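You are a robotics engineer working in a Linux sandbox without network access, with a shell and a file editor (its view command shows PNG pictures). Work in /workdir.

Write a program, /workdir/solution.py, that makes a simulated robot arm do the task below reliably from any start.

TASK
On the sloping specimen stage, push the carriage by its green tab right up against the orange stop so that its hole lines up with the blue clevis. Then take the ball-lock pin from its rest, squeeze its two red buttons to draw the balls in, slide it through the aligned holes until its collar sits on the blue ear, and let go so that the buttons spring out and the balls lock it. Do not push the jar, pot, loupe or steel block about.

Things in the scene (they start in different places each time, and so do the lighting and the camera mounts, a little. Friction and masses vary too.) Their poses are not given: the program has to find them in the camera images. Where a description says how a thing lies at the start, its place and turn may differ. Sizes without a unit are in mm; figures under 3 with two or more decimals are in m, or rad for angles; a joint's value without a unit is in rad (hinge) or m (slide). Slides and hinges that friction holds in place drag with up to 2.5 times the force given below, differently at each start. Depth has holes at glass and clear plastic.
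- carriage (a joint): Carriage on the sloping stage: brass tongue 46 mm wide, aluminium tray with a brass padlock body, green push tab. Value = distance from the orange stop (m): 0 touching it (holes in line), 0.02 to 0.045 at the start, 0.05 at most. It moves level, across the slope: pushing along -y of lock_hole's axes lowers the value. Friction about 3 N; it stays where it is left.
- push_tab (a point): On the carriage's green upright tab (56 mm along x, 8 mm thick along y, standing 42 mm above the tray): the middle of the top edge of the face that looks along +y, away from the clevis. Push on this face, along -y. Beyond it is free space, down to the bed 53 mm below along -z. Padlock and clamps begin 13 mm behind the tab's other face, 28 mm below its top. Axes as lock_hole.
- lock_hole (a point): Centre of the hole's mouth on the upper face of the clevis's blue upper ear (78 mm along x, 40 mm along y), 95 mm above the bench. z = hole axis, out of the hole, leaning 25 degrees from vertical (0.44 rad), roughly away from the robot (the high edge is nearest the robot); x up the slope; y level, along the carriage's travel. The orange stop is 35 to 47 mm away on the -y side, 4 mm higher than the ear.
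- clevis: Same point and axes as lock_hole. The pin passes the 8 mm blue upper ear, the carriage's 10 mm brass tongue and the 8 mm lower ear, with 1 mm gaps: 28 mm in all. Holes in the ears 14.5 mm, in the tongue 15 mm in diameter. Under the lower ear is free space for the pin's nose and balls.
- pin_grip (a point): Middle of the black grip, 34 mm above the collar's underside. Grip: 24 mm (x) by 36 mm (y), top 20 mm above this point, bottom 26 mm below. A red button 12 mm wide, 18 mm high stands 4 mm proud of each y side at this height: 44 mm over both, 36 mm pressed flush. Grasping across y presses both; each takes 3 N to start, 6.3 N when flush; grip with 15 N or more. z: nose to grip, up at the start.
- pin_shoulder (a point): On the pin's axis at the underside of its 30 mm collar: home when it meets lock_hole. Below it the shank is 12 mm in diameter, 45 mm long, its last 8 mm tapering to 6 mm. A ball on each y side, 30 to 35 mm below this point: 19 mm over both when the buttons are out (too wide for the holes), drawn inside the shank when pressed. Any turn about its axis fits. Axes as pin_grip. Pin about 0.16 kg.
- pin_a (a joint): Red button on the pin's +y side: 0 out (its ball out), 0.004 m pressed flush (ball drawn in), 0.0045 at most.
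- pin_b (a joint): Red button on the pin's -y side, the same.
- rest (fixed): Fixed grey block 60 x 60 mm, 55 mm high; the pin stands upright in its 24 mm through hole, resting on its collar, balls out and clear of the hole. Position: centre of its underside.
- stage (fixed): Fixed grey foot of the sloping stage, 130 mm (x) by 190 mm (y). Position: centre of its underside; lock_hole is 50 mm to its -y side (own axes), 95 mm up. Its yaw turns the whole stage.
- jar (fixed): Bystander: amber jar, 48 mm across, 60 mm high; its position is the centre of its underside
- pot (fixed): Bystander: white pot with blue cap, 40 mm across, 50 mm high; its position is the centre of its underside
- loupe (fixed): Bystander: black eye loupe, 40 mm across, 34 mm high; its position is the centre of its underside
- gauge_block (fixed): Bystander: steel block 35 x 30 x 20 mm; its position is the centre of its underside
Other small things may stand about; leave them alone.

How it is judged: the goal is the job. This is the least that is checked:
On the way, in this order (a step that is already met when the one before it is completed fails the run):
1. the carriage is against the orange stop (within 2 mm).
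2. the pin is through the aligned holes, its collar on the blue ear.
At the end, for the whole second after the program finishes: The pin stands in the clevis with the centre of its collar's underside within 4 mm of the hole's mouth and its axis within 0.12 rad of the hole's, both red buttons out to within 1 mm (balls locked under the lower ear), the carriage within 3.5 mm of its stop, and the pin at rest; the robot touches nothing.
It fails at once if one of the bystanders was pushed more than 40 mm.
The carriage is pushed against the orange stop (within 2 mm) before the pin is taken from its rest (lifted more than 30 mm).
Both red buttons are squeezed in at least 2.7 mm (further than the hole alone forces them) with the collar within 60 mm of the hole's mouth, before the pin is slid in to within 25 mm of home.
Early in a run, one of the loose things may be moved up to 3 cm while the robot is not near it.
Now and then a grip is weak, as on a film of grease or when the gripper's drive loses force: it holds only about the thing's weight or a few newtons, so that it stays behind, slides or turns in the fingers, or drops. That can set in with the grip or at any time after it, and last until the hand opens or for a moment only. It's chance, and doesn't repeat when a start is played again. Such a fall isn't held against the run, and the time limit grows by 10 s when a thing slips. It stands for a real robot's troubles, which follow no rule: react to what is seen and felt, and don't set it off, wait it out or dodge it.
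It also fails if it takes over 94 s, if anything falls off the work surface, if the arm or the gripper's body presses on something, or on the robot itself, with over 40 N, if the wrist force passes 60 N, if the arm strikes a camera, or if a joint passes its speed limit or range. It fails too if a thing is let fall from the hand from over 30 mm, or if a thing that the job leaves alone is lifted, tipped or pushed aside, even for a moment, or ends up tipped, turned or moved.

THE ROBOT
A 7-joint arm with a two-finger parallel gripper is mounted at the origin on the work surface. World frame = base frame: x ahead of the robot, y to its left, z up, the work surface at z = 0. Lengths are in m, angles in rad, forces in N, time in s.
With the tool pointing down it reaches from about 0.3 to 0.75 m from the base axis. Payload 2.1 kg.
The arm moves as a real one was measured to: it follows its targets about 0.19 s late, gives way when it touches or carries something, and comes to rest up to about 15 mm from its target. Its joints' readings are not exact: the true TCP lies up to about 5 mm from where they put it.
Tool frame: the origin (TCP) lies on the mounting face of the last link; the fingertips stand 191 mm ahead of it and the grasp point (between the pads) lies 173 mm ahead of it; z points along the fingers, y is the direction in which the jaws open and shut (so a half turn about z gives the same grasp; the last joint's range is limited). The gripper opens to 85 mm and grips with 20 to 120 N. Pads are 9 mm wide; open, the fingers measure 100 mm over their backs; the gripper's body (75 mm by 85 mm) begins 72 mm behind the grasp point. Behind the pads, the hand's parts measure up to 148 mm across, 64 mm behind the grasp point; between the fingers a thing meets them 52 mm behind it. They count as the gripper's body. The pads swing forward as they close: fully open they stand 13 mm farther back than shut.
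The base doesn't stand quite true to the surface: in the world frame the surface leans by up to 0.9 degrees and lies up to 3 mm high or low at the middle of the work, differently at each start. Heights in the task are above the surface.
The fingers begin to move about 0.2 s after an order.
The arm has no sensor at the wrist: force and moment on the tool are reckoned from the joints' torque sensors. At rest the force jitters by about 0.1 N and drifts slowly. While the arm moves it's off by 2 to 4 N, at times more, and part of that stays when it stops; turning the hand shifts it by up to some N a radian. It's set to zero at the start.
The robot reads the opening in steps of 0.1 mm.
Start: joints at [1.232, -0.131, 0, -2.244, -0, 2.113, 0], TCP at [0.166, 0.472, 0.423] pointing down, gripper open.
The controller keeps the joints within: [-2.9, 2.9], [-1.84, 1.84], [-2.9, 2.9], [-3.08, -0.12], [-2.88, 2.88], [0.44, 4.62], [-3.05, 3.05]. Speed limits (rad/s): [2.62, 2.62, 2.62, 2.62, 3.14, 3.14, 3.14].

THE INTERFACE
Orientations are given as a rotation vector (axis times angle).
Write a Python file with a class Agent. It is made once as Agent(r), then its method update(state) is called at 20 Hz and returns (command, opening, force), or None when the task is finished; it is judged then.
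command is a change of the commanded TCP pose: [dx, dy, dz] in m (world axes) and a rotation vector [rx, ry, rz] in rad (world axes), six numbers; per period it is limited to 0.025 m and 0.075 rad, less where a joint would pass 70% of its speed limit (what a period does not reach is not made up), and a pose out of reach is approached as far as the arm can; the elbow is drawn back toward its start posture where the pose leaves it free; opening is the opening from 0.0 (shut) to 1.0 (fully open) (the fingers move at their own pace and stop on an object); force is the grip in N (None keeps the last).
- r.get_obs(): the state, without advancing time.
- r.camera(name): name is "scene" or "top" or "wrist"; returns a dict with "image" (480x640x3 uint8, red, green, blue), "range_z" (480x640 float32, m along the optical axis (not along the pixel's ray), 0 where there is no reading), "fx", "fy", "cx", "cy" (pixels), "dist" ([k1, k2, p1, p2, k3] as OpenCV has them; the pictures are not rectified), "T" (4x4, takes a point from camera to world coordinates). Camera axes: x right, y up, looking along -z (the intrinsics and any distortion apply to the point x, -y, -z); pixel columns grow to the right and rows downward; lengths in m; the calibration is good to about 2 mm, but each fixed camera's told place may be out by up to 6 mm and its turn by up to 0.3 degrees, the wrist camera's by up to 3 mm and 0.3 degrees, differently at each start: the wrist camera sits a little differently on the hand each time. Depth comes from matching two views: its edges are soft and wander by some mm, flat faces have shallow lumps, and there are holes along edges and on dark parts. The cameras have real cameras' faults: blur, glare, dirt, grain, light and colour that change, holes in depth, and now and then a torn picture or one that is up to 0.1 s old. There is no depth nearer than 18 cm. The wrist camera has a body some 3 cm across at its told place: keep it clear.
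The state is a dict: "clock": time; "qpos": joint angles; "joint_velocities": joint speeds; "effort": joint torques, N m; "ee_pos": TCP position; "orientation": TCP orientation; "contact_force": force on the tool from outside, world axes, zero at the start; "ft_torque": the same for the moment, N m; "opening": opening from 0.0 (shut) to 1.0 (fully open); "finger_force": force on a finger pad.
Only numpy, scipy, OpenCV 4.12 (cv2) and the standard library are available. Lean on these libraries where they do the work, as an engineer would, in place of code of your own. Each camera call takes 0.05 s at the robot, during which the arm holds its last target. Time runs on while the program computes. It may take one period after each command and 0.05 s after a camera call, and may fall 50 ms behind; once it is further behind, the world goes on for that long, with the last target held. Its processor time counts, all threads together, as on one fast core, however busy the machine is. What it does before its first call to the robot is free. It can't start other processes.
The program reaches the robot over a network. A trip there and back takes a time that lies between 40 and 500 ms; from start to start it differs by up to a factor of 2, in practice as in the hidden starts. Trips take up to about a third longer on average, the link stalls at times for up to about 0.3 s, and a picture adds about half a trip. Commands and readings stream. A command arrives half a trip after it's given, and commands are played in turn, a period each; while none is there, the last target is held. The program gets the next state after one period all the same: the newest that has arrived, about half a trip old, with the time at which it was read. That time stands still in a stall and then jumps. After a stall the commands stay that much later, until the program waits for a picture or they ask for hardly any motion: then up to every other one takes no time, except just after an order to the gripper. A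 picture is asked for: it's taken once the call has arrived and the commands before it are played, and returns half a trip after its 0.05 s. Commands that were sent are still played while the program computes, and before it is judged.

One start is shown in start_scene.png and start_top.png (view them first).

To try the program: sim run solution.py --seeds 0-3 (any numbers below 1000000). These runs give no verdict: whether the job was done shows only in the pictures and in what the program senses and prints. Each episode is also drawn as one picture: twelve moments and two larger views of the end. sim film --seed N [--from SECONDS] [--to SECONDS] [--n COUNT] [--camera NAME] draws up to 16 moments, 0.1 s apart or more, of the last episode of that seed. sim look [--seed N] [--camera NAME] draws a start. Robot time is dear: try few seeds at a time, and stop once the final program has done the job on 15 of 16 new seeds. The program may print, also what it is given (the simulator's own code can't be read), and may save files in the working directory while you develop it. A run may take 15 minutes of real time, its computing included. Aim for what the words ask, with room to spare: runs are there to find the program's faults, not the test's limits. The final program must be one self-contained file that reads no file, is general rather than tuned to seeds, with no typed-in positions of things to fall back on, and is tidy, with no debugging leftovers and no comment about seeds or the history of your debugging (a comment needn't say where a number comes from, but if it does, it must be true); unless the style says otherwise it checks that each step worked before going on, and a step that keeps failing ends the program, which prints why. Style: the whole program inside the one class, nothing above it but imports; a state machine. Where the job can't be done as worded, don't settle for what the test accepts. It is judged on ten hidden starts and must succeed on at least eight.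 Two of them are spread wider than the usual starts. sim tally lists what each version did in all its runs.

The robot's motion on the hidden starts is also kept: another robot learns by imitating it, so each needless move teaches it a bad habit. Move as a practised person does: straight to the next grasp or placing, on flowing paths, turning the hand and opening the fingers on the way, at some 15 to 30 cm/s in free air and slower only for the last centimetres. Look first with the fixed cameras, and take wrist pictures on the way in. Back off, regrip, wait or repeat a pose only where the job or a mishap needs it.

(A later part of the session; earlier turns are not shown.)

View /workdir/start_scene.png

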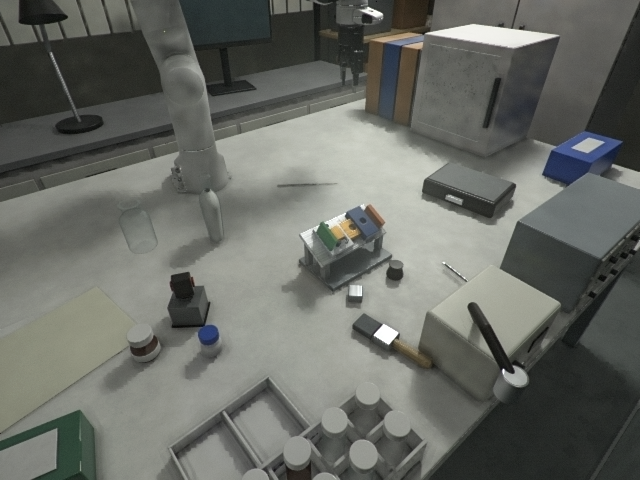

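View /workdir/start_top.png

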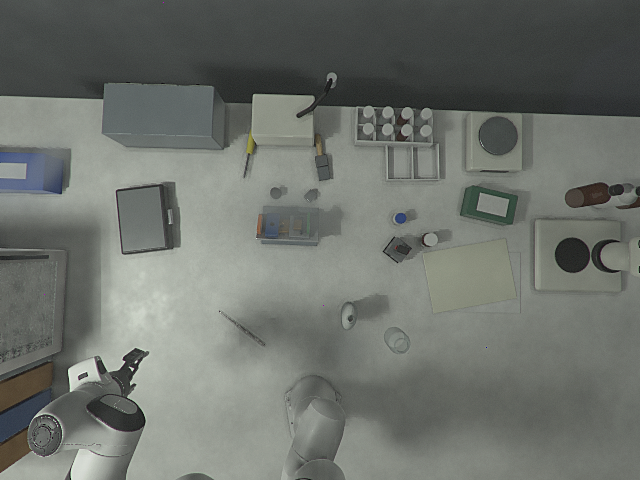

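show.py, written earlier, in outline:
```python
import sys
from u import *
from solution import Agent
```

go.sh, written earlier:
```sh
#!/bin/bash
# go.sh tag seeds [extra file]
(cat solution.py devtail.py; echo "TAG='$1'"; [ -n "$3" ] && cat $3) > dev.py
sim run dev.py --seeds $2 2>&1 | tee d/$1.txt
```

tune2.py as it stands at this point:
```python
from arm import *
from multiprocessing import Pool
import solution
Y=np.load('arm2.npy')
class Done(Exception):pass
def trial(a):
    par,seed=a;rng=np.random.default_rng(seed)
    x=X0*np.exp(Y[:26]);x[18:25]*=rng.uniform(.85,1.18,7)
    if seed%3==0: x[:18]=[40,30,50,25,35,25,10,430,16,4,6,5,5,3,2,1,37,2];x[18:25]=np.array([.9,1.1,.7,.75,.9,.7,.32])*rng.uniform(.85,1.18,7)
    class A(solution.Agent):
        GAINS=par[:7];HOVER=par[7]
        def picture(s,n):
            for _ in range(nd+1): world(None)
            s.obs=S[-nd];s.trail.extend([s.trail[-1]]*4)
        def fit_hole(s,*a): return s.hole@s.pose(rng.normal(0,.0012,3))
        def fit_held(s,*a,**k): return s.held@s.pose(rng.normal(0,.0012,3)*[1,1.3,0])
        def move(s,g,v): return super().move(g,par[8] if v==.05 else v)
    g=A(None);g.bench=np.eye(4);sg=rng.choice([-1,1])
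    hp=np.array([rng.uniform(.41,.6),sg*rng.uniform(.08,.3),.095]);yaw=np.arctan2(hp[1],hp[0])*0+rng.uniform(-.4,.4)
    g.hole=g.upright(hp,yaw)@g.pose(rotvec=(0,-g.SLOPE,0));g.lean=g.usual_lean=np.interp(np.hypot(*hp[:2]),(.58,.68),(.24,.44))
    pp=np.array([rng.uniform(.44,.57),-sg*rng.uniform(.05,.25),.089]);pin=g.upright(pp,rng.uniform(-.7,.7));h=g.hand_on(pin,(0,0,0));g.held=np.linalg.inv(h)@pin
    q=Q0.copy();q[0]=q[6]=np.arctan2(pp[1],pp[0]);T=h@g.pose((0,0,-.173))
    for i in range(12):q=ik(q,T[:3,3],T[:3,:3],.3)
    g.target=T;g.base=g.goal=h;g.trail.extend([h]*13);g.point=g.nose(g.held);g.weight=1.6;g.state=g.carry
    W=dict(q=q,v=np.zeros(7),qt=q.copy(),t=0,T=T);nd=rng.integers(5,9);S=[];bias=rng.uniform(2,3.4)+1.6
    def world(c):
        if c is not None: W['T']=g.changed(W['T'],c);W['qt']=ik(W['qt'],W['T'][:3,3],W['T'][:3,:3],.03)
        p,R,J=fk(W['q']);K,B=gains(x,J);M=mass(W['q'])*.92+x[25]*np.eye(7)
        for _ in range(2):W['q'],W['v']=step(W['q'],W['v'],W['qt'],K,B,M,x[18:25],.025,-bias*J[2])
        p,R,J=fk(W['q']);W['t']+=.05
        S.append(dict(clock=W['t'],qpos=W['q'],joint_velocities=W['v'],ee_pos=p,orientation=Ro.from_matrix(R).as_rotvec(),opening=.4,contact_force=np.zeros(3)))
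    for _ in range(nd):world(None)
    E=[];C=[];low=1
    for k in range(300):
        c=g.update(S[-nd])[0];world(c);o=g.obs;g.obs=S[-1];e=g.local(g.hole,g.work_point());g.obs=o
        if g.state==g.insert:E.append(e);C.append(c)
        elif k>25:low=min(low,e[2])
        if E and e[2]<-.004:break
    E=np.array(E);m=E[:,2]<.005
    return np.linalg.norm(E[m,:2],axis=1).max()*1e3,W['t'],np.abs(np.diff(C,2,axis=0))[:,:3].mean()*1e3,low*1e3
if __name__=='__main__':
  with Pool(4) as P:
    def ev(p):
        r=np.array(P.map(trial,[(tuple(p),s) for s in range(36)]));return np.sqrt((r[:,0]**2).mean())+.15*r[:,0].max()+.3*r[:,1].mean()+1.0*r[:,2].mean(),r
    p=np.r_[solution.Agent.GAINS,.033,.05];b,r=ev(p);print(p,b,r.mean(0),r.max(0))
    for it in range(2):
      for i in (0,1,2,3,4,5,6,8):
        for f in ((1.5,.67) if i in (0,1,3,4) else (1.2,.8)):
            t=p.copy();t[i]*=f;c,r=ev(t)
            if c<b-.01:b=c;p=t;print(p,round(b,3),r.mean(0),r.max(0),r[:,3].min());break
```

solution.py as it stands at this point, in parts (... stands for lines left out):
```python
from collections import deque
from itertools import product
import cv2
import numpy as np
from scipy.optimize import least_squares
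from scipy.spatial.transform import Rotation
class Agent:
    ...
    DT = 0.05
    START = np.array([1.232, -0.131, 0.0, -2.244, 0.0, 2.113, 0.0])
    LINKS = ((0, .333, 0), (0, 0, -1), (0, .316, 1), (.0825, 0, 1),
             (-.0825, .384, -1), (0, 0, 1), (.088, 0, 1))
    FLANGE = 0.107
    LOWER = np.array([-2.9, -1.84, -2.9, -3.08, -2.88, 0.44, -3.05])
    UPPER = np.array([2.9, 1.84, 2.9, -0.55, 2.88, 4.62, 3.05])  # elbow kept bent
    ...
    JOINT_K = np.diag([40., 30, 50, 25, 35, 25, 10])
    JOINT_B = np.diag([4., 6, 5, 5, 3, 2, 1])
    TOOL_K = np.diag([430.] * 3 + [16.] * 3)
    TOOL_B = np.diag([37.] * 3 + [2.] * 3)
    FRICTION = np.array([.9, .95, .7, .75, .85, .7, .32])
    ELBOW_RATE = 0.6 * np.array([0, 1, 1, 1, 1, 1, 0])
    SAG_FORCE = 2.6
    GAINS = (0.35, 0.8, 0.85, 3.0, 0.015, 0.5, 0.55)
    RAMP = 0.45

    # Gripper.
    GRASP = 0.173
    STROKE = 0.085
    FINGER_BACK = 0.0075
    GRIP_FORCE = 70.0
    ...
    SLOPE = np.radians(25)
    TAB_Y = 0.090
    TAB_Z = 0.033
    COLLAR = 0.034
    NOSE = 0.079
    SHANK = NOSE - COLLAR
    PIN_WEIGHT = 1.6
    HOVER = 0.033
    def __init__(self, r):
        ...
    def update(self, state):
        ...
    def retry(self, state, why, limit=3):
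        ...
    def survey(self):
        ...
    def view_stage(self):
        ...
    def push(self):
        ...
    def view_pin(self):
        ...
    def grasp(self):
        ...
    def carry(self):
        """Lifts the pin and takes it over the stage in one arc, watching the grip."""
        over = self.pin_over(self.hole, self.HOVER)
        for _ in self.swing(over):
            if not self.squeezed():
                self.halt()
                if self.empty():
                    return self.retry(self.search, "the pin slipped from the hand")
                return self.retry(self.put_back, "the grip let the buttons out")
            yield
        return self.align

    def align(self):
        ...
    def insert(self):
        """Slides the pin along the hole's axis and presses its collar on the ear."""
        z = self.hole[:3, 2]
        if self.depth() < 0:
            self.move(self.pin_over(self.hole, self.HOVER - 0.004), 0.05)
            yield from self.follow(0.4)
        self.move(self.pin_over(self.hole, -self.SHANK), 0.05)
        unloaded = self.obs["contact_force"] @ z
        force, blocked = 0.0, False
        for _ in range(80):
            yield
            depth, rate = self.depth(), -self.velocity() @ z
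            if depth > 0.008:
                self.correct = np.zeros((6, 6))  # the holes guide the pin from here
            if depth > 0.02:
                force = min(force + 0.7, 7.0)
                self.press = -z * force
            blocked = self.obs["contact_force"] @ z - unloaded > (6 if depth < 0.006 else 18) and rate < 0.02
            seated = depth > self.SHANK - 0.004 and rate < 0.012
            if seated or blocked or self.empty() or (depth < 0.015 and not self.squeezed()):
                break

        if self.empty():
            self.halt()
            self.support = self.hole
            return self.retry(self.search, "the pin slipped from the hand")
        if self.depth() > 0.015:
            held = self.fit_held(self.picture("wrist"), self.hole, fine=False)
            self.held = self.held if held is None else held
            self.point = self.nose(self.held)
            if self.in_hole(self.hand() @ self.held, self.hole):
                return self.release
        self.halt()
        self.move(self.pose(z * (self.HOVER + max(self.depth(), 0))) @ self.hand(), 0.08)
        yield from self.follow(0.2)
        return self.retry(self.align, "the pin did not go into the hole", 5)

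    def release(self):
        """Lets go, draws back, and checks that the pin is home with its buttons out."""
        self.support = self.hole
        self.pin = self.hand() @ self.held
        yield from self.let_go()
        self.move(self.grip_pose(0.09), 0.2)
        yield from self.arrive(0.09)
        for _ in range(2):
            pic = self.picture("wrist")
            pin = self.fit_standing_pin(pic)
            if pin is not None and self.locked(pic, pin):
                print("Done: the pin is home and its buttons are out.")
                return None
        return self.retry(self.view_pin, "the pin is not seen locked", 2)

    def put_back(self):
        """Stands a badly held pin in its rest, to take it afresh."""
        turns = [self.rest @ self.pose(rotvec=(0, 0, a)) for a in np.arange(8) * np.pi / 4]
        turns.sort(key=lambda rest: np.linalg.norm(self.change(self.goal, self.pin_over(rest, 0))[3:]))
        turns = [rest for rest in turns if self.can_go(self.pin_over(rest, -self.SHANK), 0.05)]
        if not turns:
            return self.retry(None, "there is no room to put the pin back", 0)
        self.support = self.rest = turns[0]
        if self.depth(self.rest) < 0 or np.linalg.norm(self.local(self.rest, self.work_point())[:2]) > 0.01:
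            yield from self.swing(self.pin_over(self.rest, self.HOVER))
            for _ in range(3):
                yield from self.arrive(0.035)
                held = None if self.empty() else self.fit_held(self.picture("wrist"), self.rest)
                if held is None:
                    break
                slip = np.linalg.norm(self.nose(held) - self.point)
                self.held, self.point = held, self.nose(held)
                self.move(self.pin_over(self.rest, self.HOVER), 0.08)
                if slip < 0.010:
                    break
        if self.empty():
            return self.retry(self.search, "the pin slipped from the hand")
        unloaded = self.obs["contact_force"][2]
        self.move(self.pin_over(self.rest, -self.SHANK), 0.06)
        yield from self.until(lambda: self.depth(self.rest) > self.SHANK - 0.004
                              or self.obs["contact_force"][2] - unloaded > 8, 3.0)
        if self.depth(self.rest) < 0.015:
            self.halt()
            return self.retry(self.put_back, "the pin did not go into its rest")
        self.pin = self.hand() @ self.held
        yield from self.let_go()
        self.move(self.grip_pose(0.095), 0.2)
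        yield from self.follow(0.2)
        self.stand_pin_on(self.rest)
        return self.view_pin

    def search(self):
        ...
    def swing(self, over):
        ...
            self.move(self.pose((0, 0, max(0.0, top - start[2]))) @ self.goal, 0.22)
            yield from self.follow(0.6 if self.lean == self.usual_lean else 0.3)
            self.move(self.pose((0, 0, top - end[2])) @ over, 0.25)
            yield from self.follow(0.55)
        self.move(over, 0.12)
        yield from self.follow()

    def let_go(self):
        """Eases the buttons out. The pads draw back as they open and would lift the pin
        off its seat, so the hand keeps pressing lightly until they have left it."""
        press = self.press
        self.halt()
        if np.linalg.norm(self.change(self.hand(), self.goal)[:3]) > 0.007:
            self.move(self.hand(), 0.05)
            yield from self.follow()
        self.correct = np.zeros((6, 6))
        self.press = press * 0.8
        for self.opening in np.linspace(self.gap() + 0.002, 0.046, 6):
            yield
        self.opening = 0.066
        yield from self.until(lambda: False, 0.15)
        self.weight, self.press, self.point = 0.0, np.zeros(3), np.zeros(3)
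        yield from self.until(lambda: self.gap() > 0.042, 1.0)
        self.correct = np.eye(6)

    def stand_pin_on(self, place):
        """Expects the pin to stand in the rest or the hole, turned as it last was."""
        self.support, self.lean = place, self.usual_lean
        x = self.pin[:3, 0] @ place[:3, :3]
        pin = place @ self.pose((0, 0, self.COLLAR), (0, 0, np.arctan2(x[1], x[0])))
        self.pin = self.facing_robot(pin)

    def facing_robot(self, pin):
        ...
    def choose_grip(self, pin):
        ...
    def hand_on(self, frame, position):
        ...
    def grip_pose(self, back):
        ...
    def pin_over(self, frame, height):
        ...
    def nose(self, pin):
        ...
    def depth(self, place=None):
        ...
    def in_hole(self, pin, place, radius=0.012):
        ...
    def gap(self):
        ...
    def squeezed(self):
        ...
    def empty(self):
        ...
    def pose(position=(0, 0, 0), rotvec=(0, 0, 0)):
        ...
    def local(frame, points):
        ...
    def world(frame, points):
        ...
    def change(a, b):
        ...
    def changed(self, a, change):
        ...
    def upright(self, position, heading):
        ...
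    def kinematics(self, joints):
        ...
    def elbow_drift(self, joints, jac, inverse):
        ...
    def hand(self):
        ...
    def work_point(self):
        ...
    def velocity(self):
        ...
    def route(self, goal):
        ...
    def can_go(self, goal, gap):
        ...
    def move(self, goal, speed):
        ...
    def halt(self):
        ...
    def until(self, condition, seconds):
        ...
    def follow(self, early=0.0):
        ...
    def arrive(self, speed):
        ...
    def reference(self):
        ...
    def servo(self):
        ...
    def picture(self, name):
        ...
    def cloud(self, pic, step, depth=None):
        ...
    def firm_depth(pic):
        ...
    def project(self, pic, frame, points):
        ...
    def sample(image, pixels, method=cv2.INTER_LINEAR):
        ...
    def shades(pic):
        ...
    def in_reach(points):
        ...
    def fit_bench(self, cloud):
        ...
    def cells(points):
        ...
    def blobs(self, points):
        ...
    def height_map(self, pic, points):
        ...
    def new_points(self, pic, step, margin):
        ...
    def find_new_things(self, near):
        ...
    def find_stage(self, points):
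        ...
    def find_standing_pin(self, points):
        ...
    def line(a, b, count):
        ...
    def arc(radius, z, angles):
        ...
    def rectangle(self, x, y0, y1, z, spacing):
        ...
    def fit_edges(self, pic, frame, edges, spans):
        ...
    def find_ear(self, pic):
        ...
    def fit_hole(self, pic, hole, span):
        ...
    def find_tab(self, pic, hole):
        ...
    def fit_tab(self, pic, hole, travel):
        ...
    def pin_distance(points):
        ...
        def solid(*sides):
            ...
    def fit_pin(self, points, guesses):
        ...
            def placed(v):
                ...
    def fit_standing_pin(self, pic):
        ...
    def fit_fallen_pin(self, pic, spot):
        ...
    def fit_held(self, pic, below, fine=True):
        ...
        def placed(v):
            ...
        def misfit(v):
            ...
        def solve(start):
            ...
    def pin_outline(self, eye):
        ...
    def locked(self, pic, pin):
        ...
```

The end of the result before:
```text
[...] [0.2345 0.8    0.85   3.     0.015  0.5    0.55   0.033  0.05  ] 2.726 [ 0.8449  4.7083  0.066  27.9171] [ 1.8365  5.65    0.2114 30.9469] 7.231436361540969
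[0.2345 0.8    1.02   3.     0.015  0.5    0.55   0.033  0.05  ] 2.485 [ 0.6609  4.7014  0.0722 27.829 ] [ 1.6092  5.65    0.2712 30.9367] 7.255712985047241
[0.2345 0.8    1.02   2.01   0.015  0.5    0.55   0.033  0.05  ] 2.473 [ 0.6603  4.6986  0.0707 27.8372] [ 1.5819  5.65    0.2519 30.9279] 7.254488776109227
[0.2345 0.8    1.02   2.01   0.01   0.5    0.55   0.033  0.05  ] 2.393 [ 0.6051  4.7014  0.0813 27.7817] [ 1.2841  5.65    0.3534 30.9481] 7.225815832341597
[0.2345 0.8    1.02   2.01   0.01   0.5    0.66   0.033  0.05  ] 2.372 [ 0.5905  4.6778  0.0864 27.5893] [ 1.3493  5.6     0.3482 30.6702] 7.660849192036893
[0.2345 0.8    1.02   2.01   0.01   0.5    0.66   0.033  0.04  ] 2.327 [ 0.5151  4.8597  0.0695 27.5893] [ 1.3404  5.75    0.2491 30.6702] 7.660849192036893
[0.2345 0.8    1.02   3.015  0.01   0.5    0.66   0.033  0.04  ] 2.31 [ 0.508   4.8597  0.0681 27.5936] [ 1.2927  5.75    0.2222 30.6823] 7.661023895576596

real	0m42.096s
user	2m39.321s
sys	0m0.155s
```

```bash
cd /workdir; python3 - <<'E'
s=open('solution.py').read()
def rep(a,b):
    global s
    assert s.count(a)==1,(s.count(a),a)
    s=s.replace(a,b)
rep("GAINS = (0.35, 0.8, 0.85, 3.0, 0.015, 0.5, 0.55)","GAINS = (0.25, 0.8, 1.0, 2.5, 0.011, 0.5, 0.6)")
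rep("self.move(self.pin_over(self.hole, -self.SHANK), 0.05)","self.move(self.pin_over(self.hole, -self.SHANK), 0.045)")
rep("""            self.held = self.held if held is None else held
            self.point = self.nose(self.held)
            if self.in_hole(self.hand() @ self.held, self.hole):""","""            if held is None or self.in_hole(self.hand() @ held, self.hole):""")
rep("""        self.support = self.hole
        self.pin = self.hand() @ self.held
        yield from self.let_go()
        self.move(self.grip_pose(0.09), 0.2)
""","""        self.pin = self.hand() @ self.held
        self.stand_pin_on(self.hole)
        yield from self.let_go()
        self.move(self.pose(0.085 * self.hole[:3, 2]) @ self.goal, 0.2)
""")
open('solution.py','w').write(s)
s=open('tune2.py').read()
s=s.replace("        if g.state==g.insert:E","        TR.append(np.r_[e*1e3,g.local(g.hole,g.world(g.trail[-1],g.point))*1e3,W['q'][3]])\n        if g.state==g.insert:E").replace("class Done","TR=[]\nclass Done")
open('tune2.py','w').write(s)
E
cat > t5.py <<'E'
from tune2 import *
p=tuple(np.r_[solution.Agent.GAINS,.033,.05])
with Pool(4) as P:r=np.array(P.map(trial,[(p,s) for s in range(60)]))
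print(r.mean(0),np.sort(r[:,3])[:8],np.sort(r[:,0])[-5:]);trial((p,int(r[:,3].argmin())));print(np.array(TR)[::3].round(1))
E
OMP_NUM_THREADS=1 python3 t5.py
```

```text
[ 0.5956  4.7458  0.0697 27.3518] [ 4.7612  6.4608  7.4402 13.5309 19.7253 22.8916 23.4942 27.6444] [1.1588 1.2064 1.2797 1.3274 1.4323]
[[ 140.9 -375.2 -162.2  140.4 -376.8 -159.1   -2.5]
 [ 140.7 -376.5 -158.4  143.2 -376.8 -153.1   -2.5]
 [ 145.5 -376.8 -142.8  152.4 -376.8 -133.5   -2.5]
 [ 157.4 -376.6 -113.3  166.  -376.8 -104.4   -2.5]
 [ 172.  -376.2  -78.2  179.4 -375.9  -74.3   -2.5]
 [ 183.8 -369.7  -45.   187.2 -365.2  -43.5   -2.5]
 [ 185.1 -348.3  -18.7  182.9 -340.4  -20.    -2.4]
 [ 173.6 -315.1   -5.1  169.2 -309.3   -8.4   -2.4]
 [ 158.8 -282.4    0.6  153.3 -278.    -1.3   -2.4]
 [ 145.3 -250.1    7.1  137.4 -246.6    5.8   -2.4]
 [ 129.4 -219.4   14.3  121.6 -215.2   13.    -2.3]
 [ 112.5 -188.2   21.   105.8 -183.6   20.4   -2.2]
 [  96.4 -156.4   28.    90.  -152.    27.8   -2.2]
 [  80.9 -124.5   35.4   74.3 -120.3   35.4   -2.1]
 [  65.5  -92.7   43.    58.5  -88.6   43.    -2. ]
 [  49.9  -60.    50.7   42.8  -56.7   50.7   -1.8]
 [  33.7  -26.8   56.9   26.1  -26.    55.    -1.7]
 [  16.5   -2.9   53.4   11.2   -5.8   49.4   -1.6]
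 [   3.4    5.    39.5    2.6   -0.1   38.6   -1.6]
 [  -1.3    2.4   30.2    0.2    0.    33.4   -1.6]
 [  -1.7   -0.7   30.    -0.     0.    33.    -1.6]
 [  -1.3   -1.5   32.1   -0.     0.    33.    -1.6]
 [   1.1    0.9   32.7    0.8    2.    32.1   -1.6]
 [   0.6    0.8   30.4    0.4    0.9   29.9   -1.6]
 [  -0.     0.2   26.     0.     0.1   25.2   -1.6]
 [  -0.3   -0.1   20.     0.     0.    18.9   -1.6]
 [  -0.4   -0.1   13.     0.     0.    12.1   -1.6]
 [  -0.3   -0.1    6.     0.     0.     5.4   -1.7]
 [  -0.2   -0.1   -0.9    0.     0.    -1.4   -1.7]]
```

```bash
cd /workdir; cat > rep.py <<'E'
import sys
from show import *
ims=[]
for f in sorted(glob.glob('d/%s*.pk'%sys.argv[1])):
    log,pics=pickle.load(open(f,'rb'));H=log[-1]['hole'];a=Agent(None)
    L=np.array([(l['wp']-H[:3,3])@H[:3,:3]*1e3 for l in log if l['state']=='insert']+[[0,0,0]])
    n,p,o,d=pics[-1];out=''
    if n=='release':
        p=dict(p);a.bench=d['bench'];h=a.fit_hole(p,d['hole'],.004)
        if h is None:h=d['hole']
        P=a.local(h,a.cloud(p,2,a.firm_depth(p)));P=P[(P[:,2]>.012)&(P[:,2]<.07)&(np.hypot(P[:,0],P[:,1])<.035)]
        q,on=a.fit_pin(a.world(h,P),[d['pin']])
        if q is not None: out='collar %s tilt %s'%((a.local(h,q[:3]@[0,0,-.034,1])*1e3).round(1),(q[:3,2]@h[:3,:3])[:2].round(3))
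    im=overlay(p)[200:520,250:650].copy();cv2.putText(im,f[2:-3],(5,25),0,.8,(0,0,255),2);ims.append(im)
    print(f,*[L[np.argmax(L[:,2]<z)][:2].round(1) for z in (10,2,-40)],out)
ims+=[0*ims[0]]*(-len(ims)%4)
cv2.imwrite('a.png',np.vstack([np.hstack(ims[i:i+4]) for i in range(0,len(ims),4)]))
E
cat > short.sh <<'E'
grep -v -e drawn -e printed | sed 's/  peaks.*limit)://; s/, [0-9.]* s of it.*)/)/' | awk '/^seed/{printf "\n%s",$0;next}{gsub(/^ +/,"");printf " | %s",$0}END{print ""}'
E
./go.sh c 0,1,5,6,7,10 | bash short.sh; python3 rep.py c_
```

View /workdir/a.png

```text

seed 0: ran (1.91 s) | {'wrist_N': 0.03, 'joint_speed': 0.0} | log c_18706 | Traceback (most recent call last): | File "/workdir/dev.py", line 1048, in update | c = super().update(st) | File "/workdir/dev.py", line 97, in update | next(self.steps) | ~~~~^^^^^^^^^^^^ | File "/workdir/dev.py", line 139, in view_stage | self.move(self.hand_on(self.hole, (0, 0.14, 0.115)), 0.27) | ~~~~~~~~~^^^^^^^^^^^^^^^^^^^^^^^^^^^^^^^^^^^^^^^^^^^^^^^^^ | File "/workdir/dev.py", line 566, in move | if np.linalg.norm(change[3:]) > 1.5 and (way := self.route(goal)) is not None: | ~~~~~~~~~~^^^^^^ | File "/workdir/dev.py", line 535, in route | ways = [short] + [np.r_[short[:3], short[3:] * (1 - 2 * np.pi / angle)] for _ in range(angle > 1.5)] | ~~~~~^^^^^^^^^^^^^ | TypeError: 'numpy.bool' object cannot be interpreted as an integer |  | 0.44 view_stage
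seed 1: ran (21.72 s) | {'wrist_N': 12.39, 'joint_speed': 0.33} | log c_18707 | 0.42 view_stage | 4.58 push | 7.91 view_pin | 10.68 grasp | 12.47 carry | 15.43 align | 15.88 insert | 18.51 release | Done: the pin is home and its buttons are out. | 20.32 None
seed 5: ran (22.23 s) | {'wrist_N': 12.74, 'joint_speed': 0.42} | log c_18709 | 0.54 view_stage | 4.83 push | 8.09 view_pin | 10.97 grasp | 12.82 carry | 15.62 align | 16.18 insert | 18.82 release | Done: the pin is home and its buttons are out. | 20.86 None
seed 6: ran (20.25 s) | {'wrist_N': 13.57, 'joint_speed': 0.26} | log c_18708 | 0.41 view_stage | 3.73 push | 7.08 view_pin | 8.76 grasp | 10.61 carry | 13.07 align | 13.65 insert | 16.76 release | Done: the pin is home and its buttons are out. | 18.88 None
seed 7: ran (23.11 s) | {'wrist_N': 12.53, 'joint_speed': 0.41} | log c_19134 | 0.60 view_stage | 5.15 push | 8.50 view_pin | 11.09 grasp | 13.40 carry | 15.84 align | 16.82 insert | 19.65 release | Done: the pin is home and its buttons are out. | 21.72 None
seed 10: ran (21.86 s) | {'wrist_N': 14.35, 'joint_speed': 0.51} | log c_20503 | 0.50 view_stage | 3.76 push | 7.42 view_pin | 9.79 grasp | 11.63 carry | 14.82 align | 15.67 insert | 18.34 release | Done: the pin is home and its buttons are out. | 20.48 None | 6 run
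Traceback (most recent call last):
  File "/workdir/rep.py", line 5, in <module>
    log,pics=pickle.load(open(f,'rb'));H=log[-1]['hole'];a=Agent(None)
                                         ~~~^^^^
IndexError: list index out of range
```

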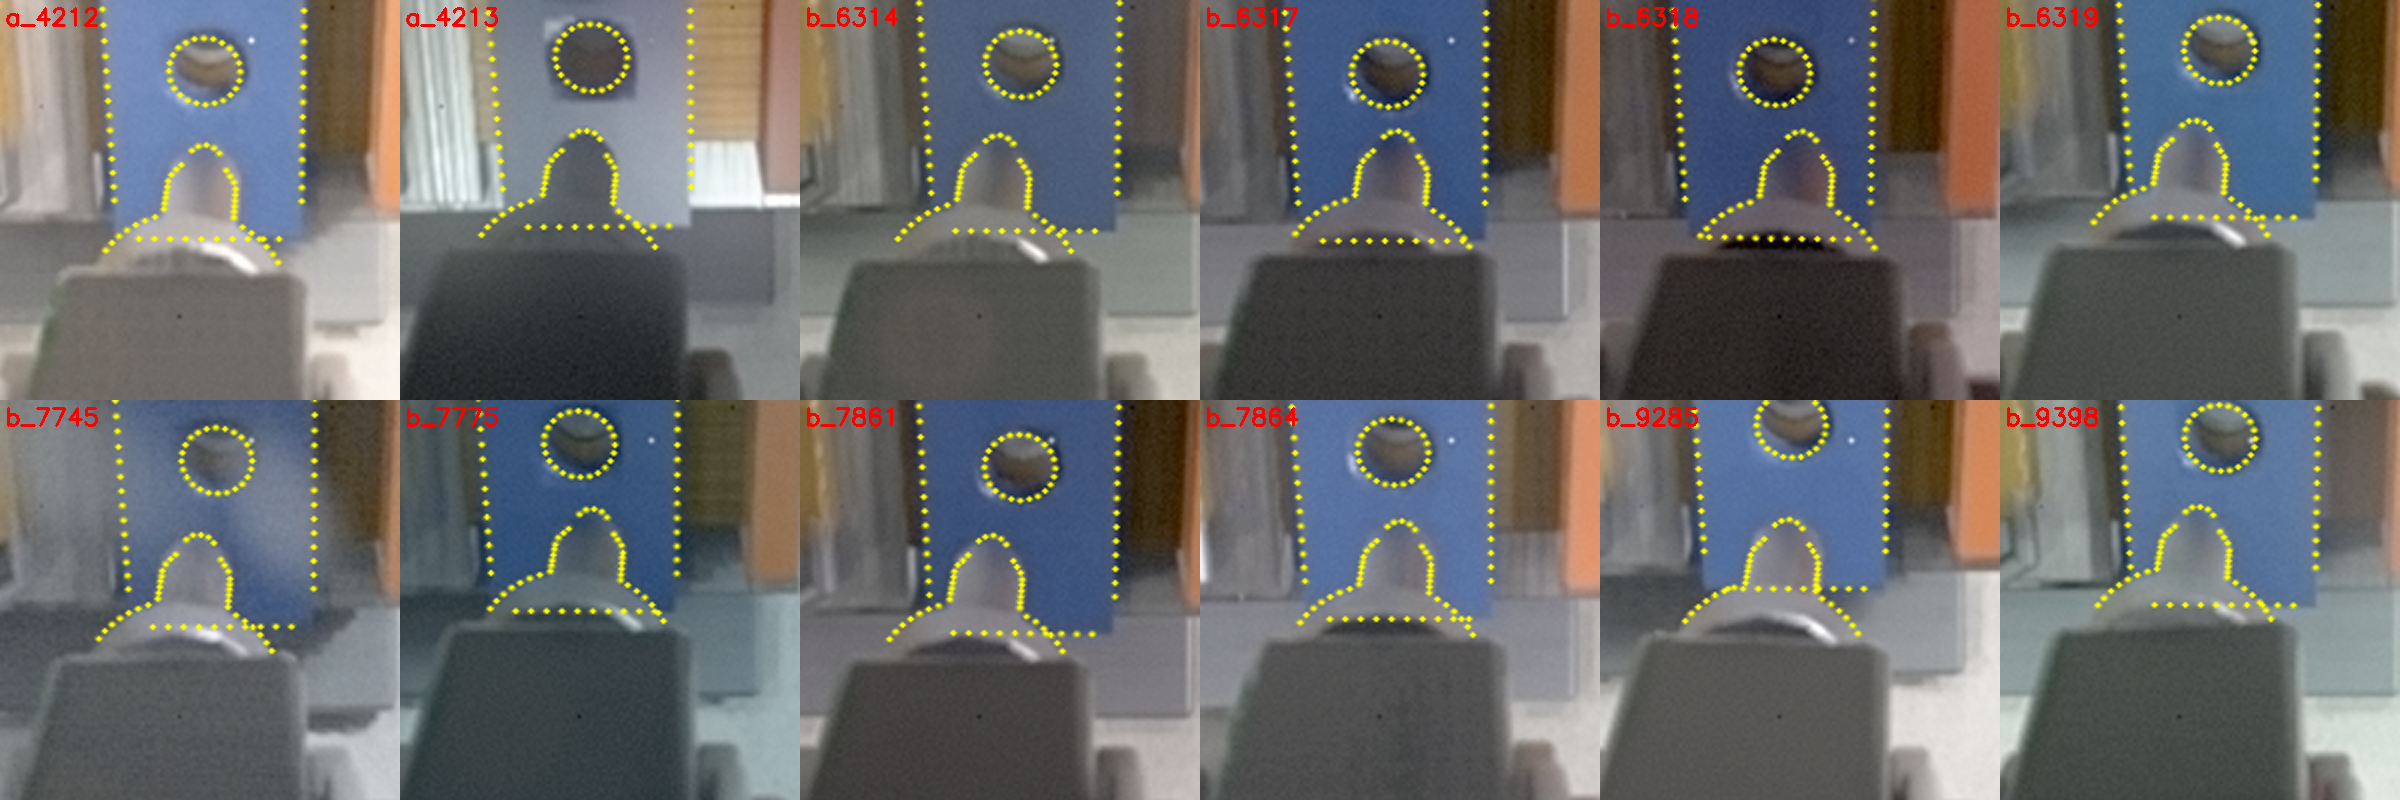

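```bash
cd /workdir; rm d/c_18706.pk; python3 - <<'E'
s=open('solution.py').read()
a="        ways = [short] + [np.r_[short[:3], short[3:] * (1 - 2 * np.pi / angle)] for _ in range(angle > 1.5)]\n"
assert a in s
s=s.replace(a,"""        ways = [short]
        if angle > 2.0:
            ways.append(np.r_[short[:3], short[3:] * (1 - 2 * np.pi / angle)])
""").replace("np.linalg.norm(change[3:]) > 1.5 and","np.linalg.norm(change[3:]) > 2.0 and")
open('solution.py','w').write(s)
E
wc -l solution.py; python3 rep.py c_; cp a.png c.png; python3 show.py c_18708
```

View /workdir/b.png

```text
1033 solution.py
d/c_18707.pk [ 0.3 -0.3] [ 0.8 -0.5] [ 0.9 -0.6] collar [ 2.  -0.3  0.6] tilt [-0.124 -0.035]
d/c_18708.pk [0.3 0.8] [0.3 0.7] [0.3 0.1] collar [-1.2  0.3  0.7] tilt [-0.103  0.001]
d/c_18709.pk [-1.3  0.4] [-1.3  0.3] [-3.9 -0.1] collar [-0.8 -0.5  0.5] tilt [-0.085 -0.063]
d/c_19134.pk [-0.6 -0. ] [-0.7 -0.1] [ 0.1 -0.5] collar [-1.2  1.3  0.6] tilt [-0.118  0.011]
d/c_20503.pk [-1.2  0.1] [-1.5  0.2] [-0.2  0.6] collar [-8.  -0.3 -0.1] tilt [0.004 0.003]
```

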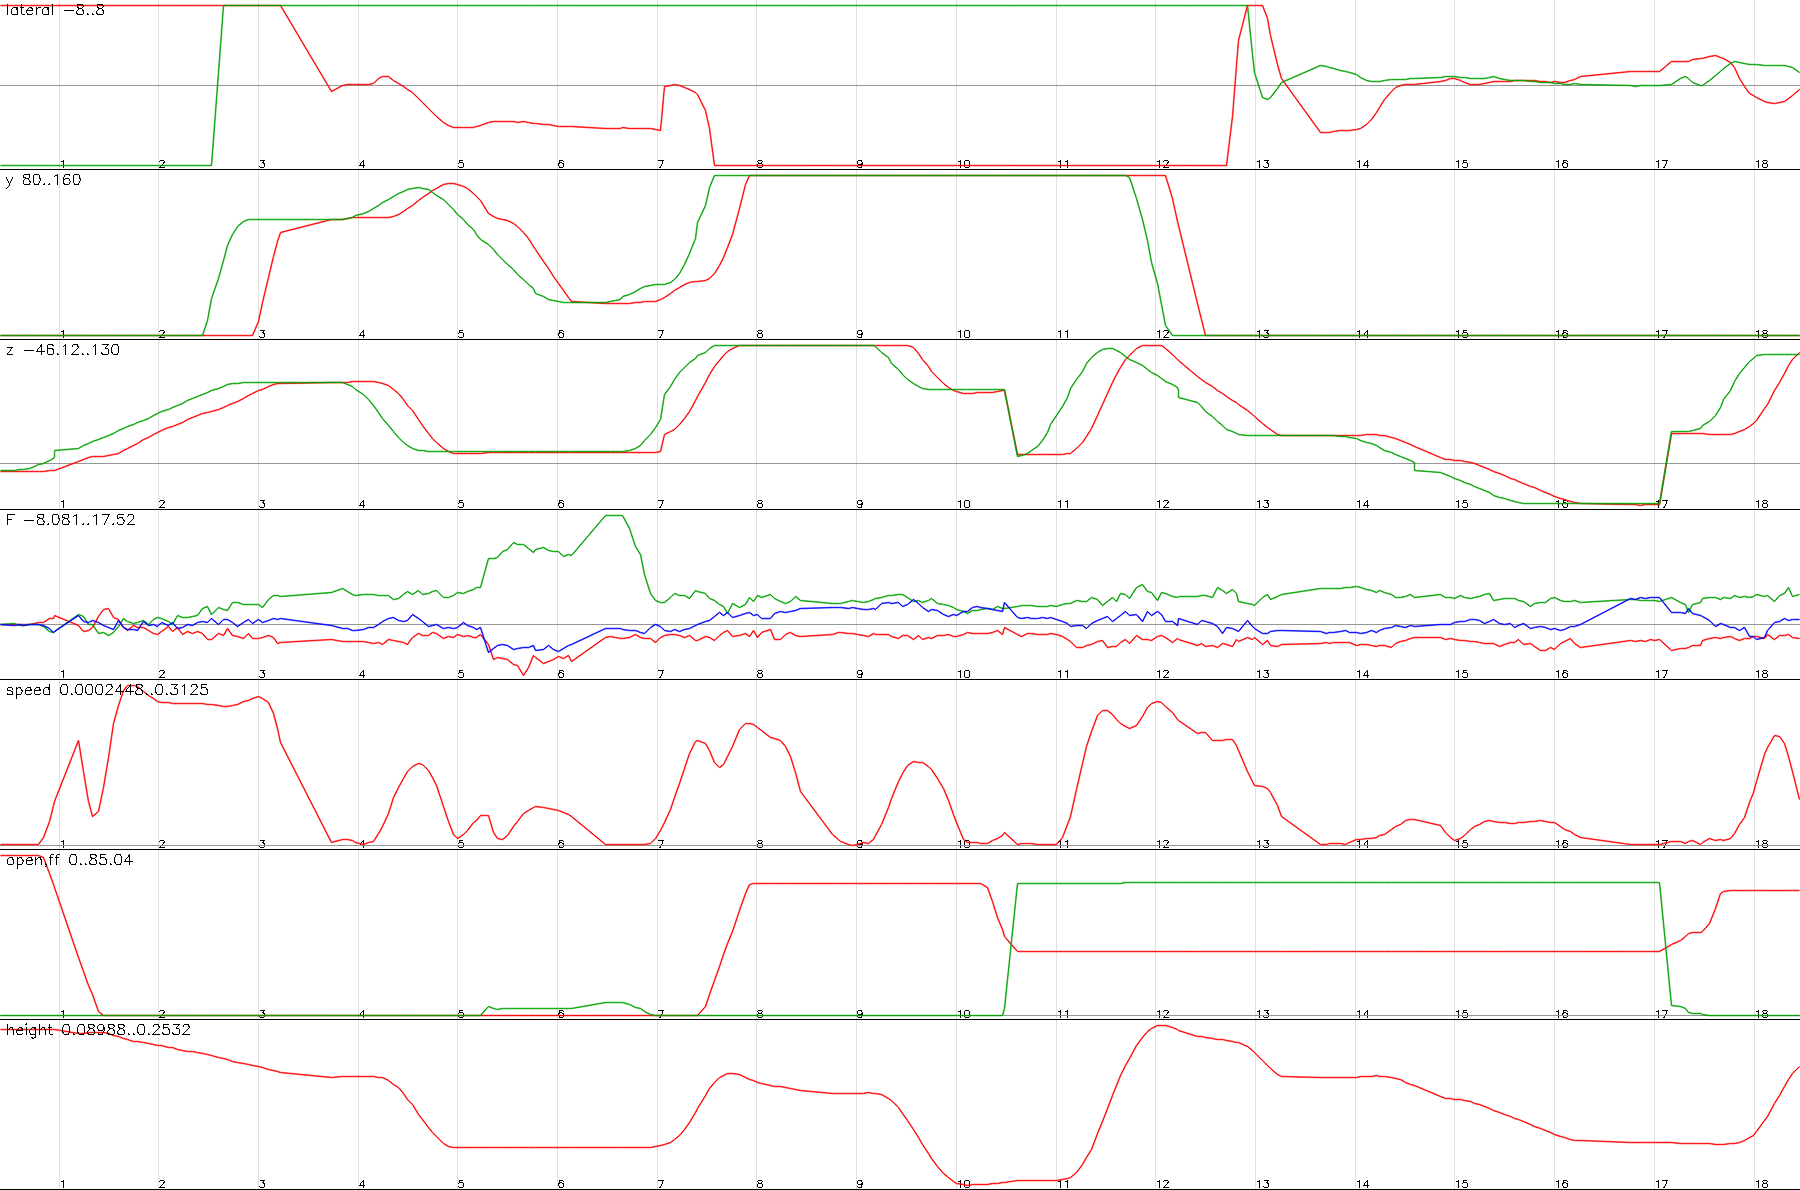

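```bash
cd /workdir; cat > t6.py <<'E'
from show import *
ims=[]
for f in sorted(glob.glob('d/[abc]_*.pk')):
    if '6318' in f or '7775' in f: continue
    log,pics=pickle.load(open(f,'rb'));a=Agent(None);n,p,o,d=pics[-1];p=dict(p);p.pop('fits',0);a.bench=d['bench']
    h=d['hole'];C=a.cloud(p,1,a.firm_depth(p));P=a.local(h,C)
    h=h@a.pose((0,0,np.median(P[(abs(P-[.027,0,0])<[.008,.014,.008]).all(1),2])))
    e=a.rectangle(.039,-.02,.02,0,.002);e=e[e[:,0]>.002];e=np.vstack([e,a.rectangle(.028,-.047,-.035,.004,.004)[:0]])
    h,sc=a.fit_edges(p,h,e,(.004,.004,0,0,0,.02));P=a.local(h,C)
    bed=P[(abs(P-[0,.05,-.02])<[.043,.1,.002]).all(1)];wb=np.linalg.lstsq(np.c_[bed[:,:2],np.ones(len(bed))],bed[:,2],rcond=None)[0]
    fr=P[(abs(P-[.01,0,.031])<[.01,.012,.017]).all(1)];w=np.linalg.lstsq(np.c_[fr[:,2],fr[:,1],np.ones(len(fr))],fr[:,0],rcond=None)[0]
    tp=P[(abs(P-[-.003,0,.054])<[.007,.013,.004]).all(1)]
    t=h@a.pose((-.003,0,np.median(tp[:,2])-.001));E=a.rectangle(.0112,-.0175,.0175,0,.002);E=E[E[:,0]<.011];t,s2=a.fit_edges(p,t,E,(.007,.003,0,0,0,.15))
    print(f,'front slope %.3f bed %.3f'%(w[0],wb[0]),'top',(a.local(h,t[:3,3])*1e3).round(1))
    p['fits']=[(h,e,0),(t,E,0)];im=cv2.resize(overlay(p)[200:470,330:580],None,fx=1.6,fy=1.6,interpolation=cv2.INTER_CUBIC);cv2.putText(im,f[2:-3],(5,25),0,.8,(0,0,255),2);ims.append(im)
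cv2.imwrite('a.png',np.vstack([np.hstack(ims[i:i+5]) for i in range(0,15,5)]))
E
python3 t6.py
```

View /workdir/a.png

```text
d/a_4212.pk front slope -0.087 bed -0.006 top [-4.5  0.1 54.7]
d/a_4213.pk front slope -0.119 bed 0.004 top [-10.1   1.3  54.2]
d/b_6314.pk front slope -0.024 bed -0.006 top [-0.9  0.4 53.3]
d/b_6317.pk front slope 0.006 bed 0.001 top [-1.2  0.2 53.2]
d/b_6319.pk front slope 0.016 bed -0.010 top [-0.4  0.4 53.7]
d/b_7745.pk front slope -0.096 bed -0.000 top [-4.8  0.4 54.5]
d/b_7861.pk front slope -0.017 bed -0.001 top [-0.9  0.3 53.1]
d/b_7864.pk front slope -0.010 bed 0.003 top [-5.9  1.4 53.5]
d/b_9285.pk front slope 0.002 bed -0.006 top [-0.4 -0.4 53.7]
d/b_9398.pk front slope 0.005 bed -0.013 top [-1.1 -0.1 53.2]
d/c_18707.pk front slope -0.120 bed 0.003 top [-9.8 -1.1 54.3]
d/c_18708.pk front slope -0.091 bed 0.001 top [-4.4  0.3 54.5]
d/c_18709.pk front slope -0.078 bed -0.003 top [-8.7 -0.7 53.9]
d/c_19134.pk front slope -0.108 bed 0.004 top [-5.8 -0.7 54.2]
d/c_20503.pk front slope 0.015 bed -0.006 top [-0.1 -1.  53.5]
```

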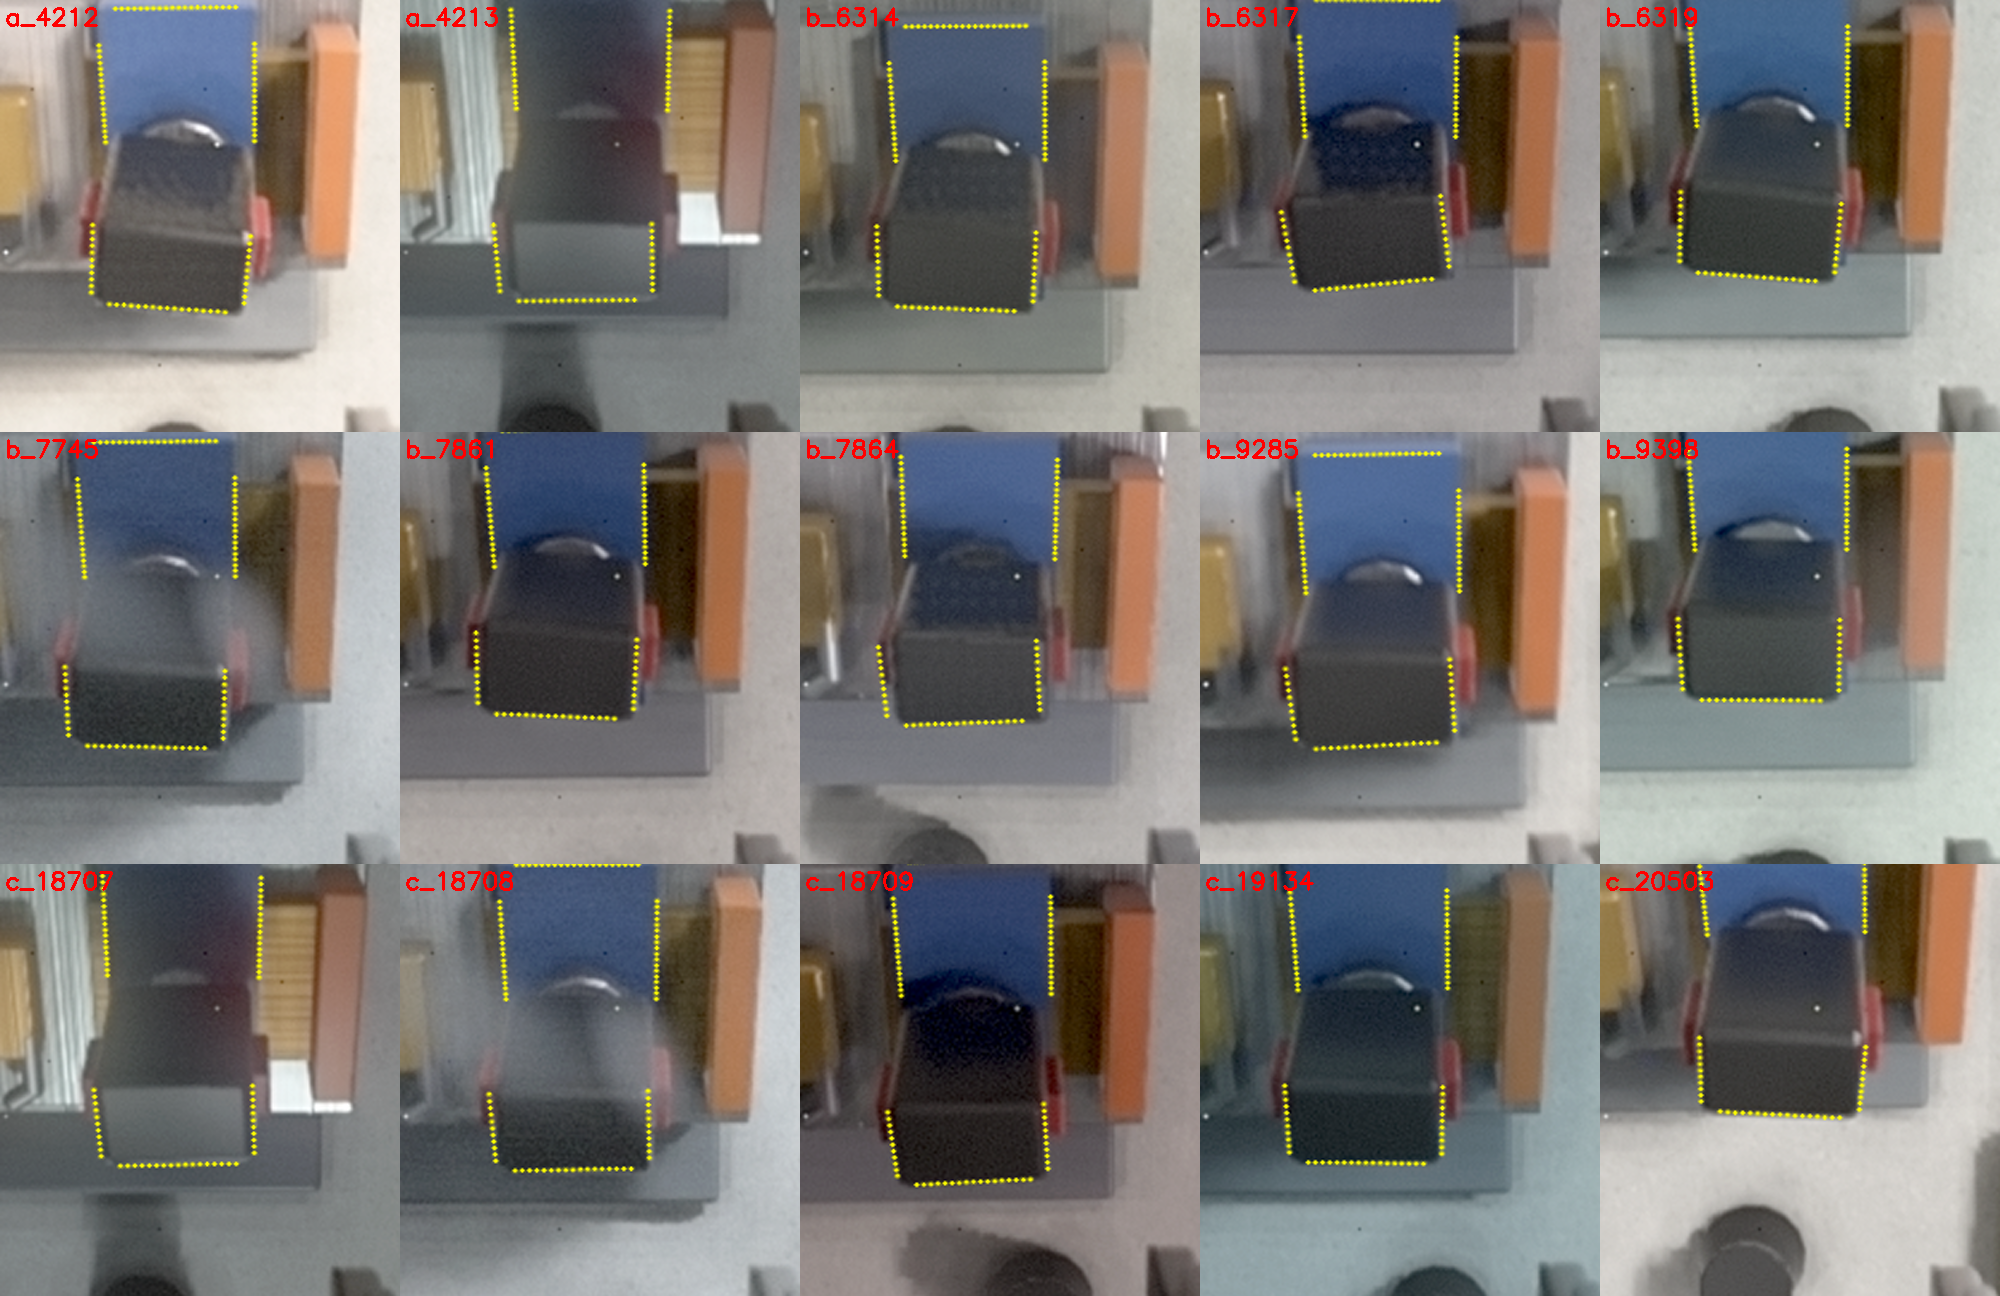

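```bash
cd /workdir; cp solution.py keep.py; sed -i 's/                self.press = -z \* force$/                self.press = (0.5 * self.hole[:3, 0] - z) * force/' solution.py; diff keep.py solution.py; ./go.sh e 0,6,7 | bash short.sh; python3 rep.py e_; cp keep.py solution.py
```

```text
270c270
<                 self.press = -z * force
---
>                 self.press = (0.5 * self.hole[:3, 0] - z) * force

seed 0: ran (19.42 s) | {'wrist_N': 12.35, 'joint_speed': 0.49} | log e_24240 | 0.44 view_stage | 3.14 push | 6.27 view_pin | 8.42 grasp | 10.27 carry | 12.97 align | 13.44 insert | 16.12 release | Done: the pin is home and its buttons are out. | 18.00 None
seed 6: ran (20.1 s) | {'wrist_N': 13.64, 'joint_speed': 0.26} | log e_24241 | 0.41 view_stage | 3.64 push | 6.93 view_pin | 8.59 grasp | 10.42 carry | 12.83 align | 13.47 insert | 16.61 release | Done: the pin is home and its buttons are out. | 18.68 None
seed 7: ran (23.15 s) | {'wrist_N': 12.53, 'joint_speed': 0.41} | log e_24242 | 0.60 view_stage | 5.15 push | 8.50 view_pin | 11.09 grasp | 13.40 carry | 15.84 align | 16.82 insert | 19.65 release | Done: the pin is home and its buttons are out. | 21.71 None | 3 run
d/e_24240.pk [-0.3 -0. ] [-0.1  0.2] [ 2.2 -0.1] collar [-1.8 -0.1  0.9] tilt [-0.089 -0.005]
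d/e_24241.pk [0.2 1. ] [0.2 1. ] [0.4 0.3] collar [-4.3  0.4  0.7] tilt [-0.1   -0.009]
d/e_24242.pk [-0.6  0. ] [-0.7 -0.1] [ 0.5 -0.4] collar [-1.3  0.4  0.7] tilt [-0.117 -0.001]
```

```bash
cd /workdir; python3 - <<'E'
s=open('solution.py').read()
def rep(a,b):
    global s
    assert s.count(a)==1,(s.count(a),a)
    s=s.replace(a,b)
i=s.index("    def let_go(self):");j=s.index("    def stand_pin_on")
s=s[:i]+'''    def let_go(self):
        """Opens the fingers, with the arm's spring unwound so that the hand stays put."""
        press = self.press
        self.halt()
        if np.linalg.norm(self.change(self.hand(), self.goal)[:3]) > 0.007:
            self.move(self.hand(), 0.05)
            yield from self.follow()
        self.opening = 0.066
        for share in (0.8, 0.6, 0.4, 0.2):
            self.press = press * share
            yield
        self.weight, self.press, self.point = 0.0, np.zeros(3), np.zeros(3)
        yield from self.until(lambda: self.gap() > 0.04, 1.0)

'''+s[j:]
rep("""                self.halt()
                if self.empty():
                    return self.retry(self.search, "the pin slipped from the hand")
                return self.retry(self.put_back""","""                self.halt()
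                yield from self.until(lambda: self.empty() or self.gap() > 0.036, 0.4)
                if self.empty():
                    return self.retry(self.search, "the pin slipped from the hand")
                return self.retry(self.put_back""")
open('solution.py','w').write(s)
E
cat > fault.py <<'E'
def hook(s, c):
    f = s.__dict__.setdefault('F', dict(n=0, k=None, done=False))
    n = s.state.__name__; c = list(c)
    if f['k'] is None and n == STATE:
        f['n'] += 1
        if f['n'] == TICK: f['k'] = 0; print('INJECT %.2f' % s.obs['clock'])
    if f['k'] is not None and not f['done']:
        f['k'] += 1
        if f['k'] <= HOLD and s.opening == 0: c[1] = GAP / .085
        if s.opening > 0 or f['k'] > HOLD + 11: f['done'] = True
    return tuple(c)
_u = Agent.update
def upd(s, st):
    f = s.__dict__.get('F')
    if MASK and f and f['k'] is not None and not f['done'] and st['opening'] > .4: st = dict(st, opening=.4)
    return _u(s, st)
Agent.update = upd
E
cat > views.py <<'E'
_rel = Base.release
def release(s):
    r = yield from _rel(s)
    if r is not None: return r
    g = s.goal
    for d in ((.03,0,0),(.03,.04,-.02),(0,.04,.01),(-.015,0,-.03),(0,-.04,0),(.03,-.04,-.02),(.05,0,-.02)):
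        s.move(s.pose(s.hole[:3,:3]@d)@g, .2); yield from s.arrive(.03)
        p = s.picture('wrist'); P = s.local(s.hole, s.cloud(p,1,s.firm_depth(p)))
        bed=P[(abs(P-[0,.05,-.02])<[.043,.1,.003]).all(1)];wb=np.linalg.lstsq(np.c_[bed[:,:2],np.ones(len(bed))],bed[:,2],rcond=None)[0]
        fr=P[(abs(P-[.01,0,.031])<[.01,.012,.017]).all(1)];w=np.linalg.lstsq(np.c_[fr[:,2],fr[:,1],np.ones(len(fr))],fr[:,0],rcond=None)[0]
        print('lean %.3f' % (w[0]+wb[0]))
Agent.release = release
E
inj(){ (echo "STATE='$3';TICK=$4;HOLD=$5;GAP=$6;MASK=$7"; cat fault.py $8) > x.py; ./go.sh $1 $2 x.py | bash short.sh; }
inj f1 7 carry 2 12 .055 1 views.py; inj f2 1 carry 22 400 .0425 0 views.py; inj f3 2,3 carry 30 8 .055 1
```

```text

seed 7: ran (37.91 s) | {'wrist_N': 12.43, 'joint_speed': 0.41} | log f1_27014 | 0.60 view_stage | 5.15 push | 8.40 view_pin | 10.92 grasp | 13.25 carry | INJECT 13.30 | Recovering: the grip let the buttons out. | 14.50 put_back | Recovering: the pin slipped from the hand. | 16.35 search | 17.44 grasp | 19.36 carry | 21.81 align | 22.48 insert | 25.23 release | Done: the pin is home and its buttons are out. | lean -0.097 | lean -0.097 | lean -0.098 | lean -0.102 | lean -0.104 | lean -0.110 | lean -0.094 | 36.45 None | 1 run

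seed 1: ran (25.14 s) | {'wrist_N': 12.35, 'joint_speed': 0.33} | log f2_28425 | 0.42 view_stage | 4.53 push | 7.82 view_pin | 10.57 grasp | 12.38 carry | INJECT 13.43 | Recovering: the grip let the buttons out. | 13.82 put_back | 19.44 view_pin | Recovering: the pin is not where it was expected. | 20.94 search | Giving up: the hand cannot get at the fallen pin. | 23.68 None | 1 run

seed 2: stopped at 33.99 s: the arm or the gripper's body pressed on something with over 40 N (33.99 s) | {'wrist_N': 45.9, 'joint_speed': 0.67} | log f3_29613 | 0.49 view_stage | 3.07 push | 6.38 view_pin | 8.39 grasp | 10.28 carry | INJECT 11.73 | Recovering: the pin slipped from the hand. | 12.84 search | 15.97 view_pin | 19.69 grasp | 21.53 put_back | 30.02 view_pin
seed 3: ran (35.43 s) | {'wrist_N': 13.34, 'joint_speed': 0.46} | log f3_29614 | 0.41 view_stage | 4.30 push | 7.48 view_pin | 9.43 grasp | 11.22 carry | INJECT 12.67 | 13.10 align | Recovering: the pads are not holding the buttons in. | 13.56 put_back | Recovering: the pin slipped from the hand. | 16.01 search | Giving up: the hand cannot get at the fallen pin. | 33.98 None | 2 run
```

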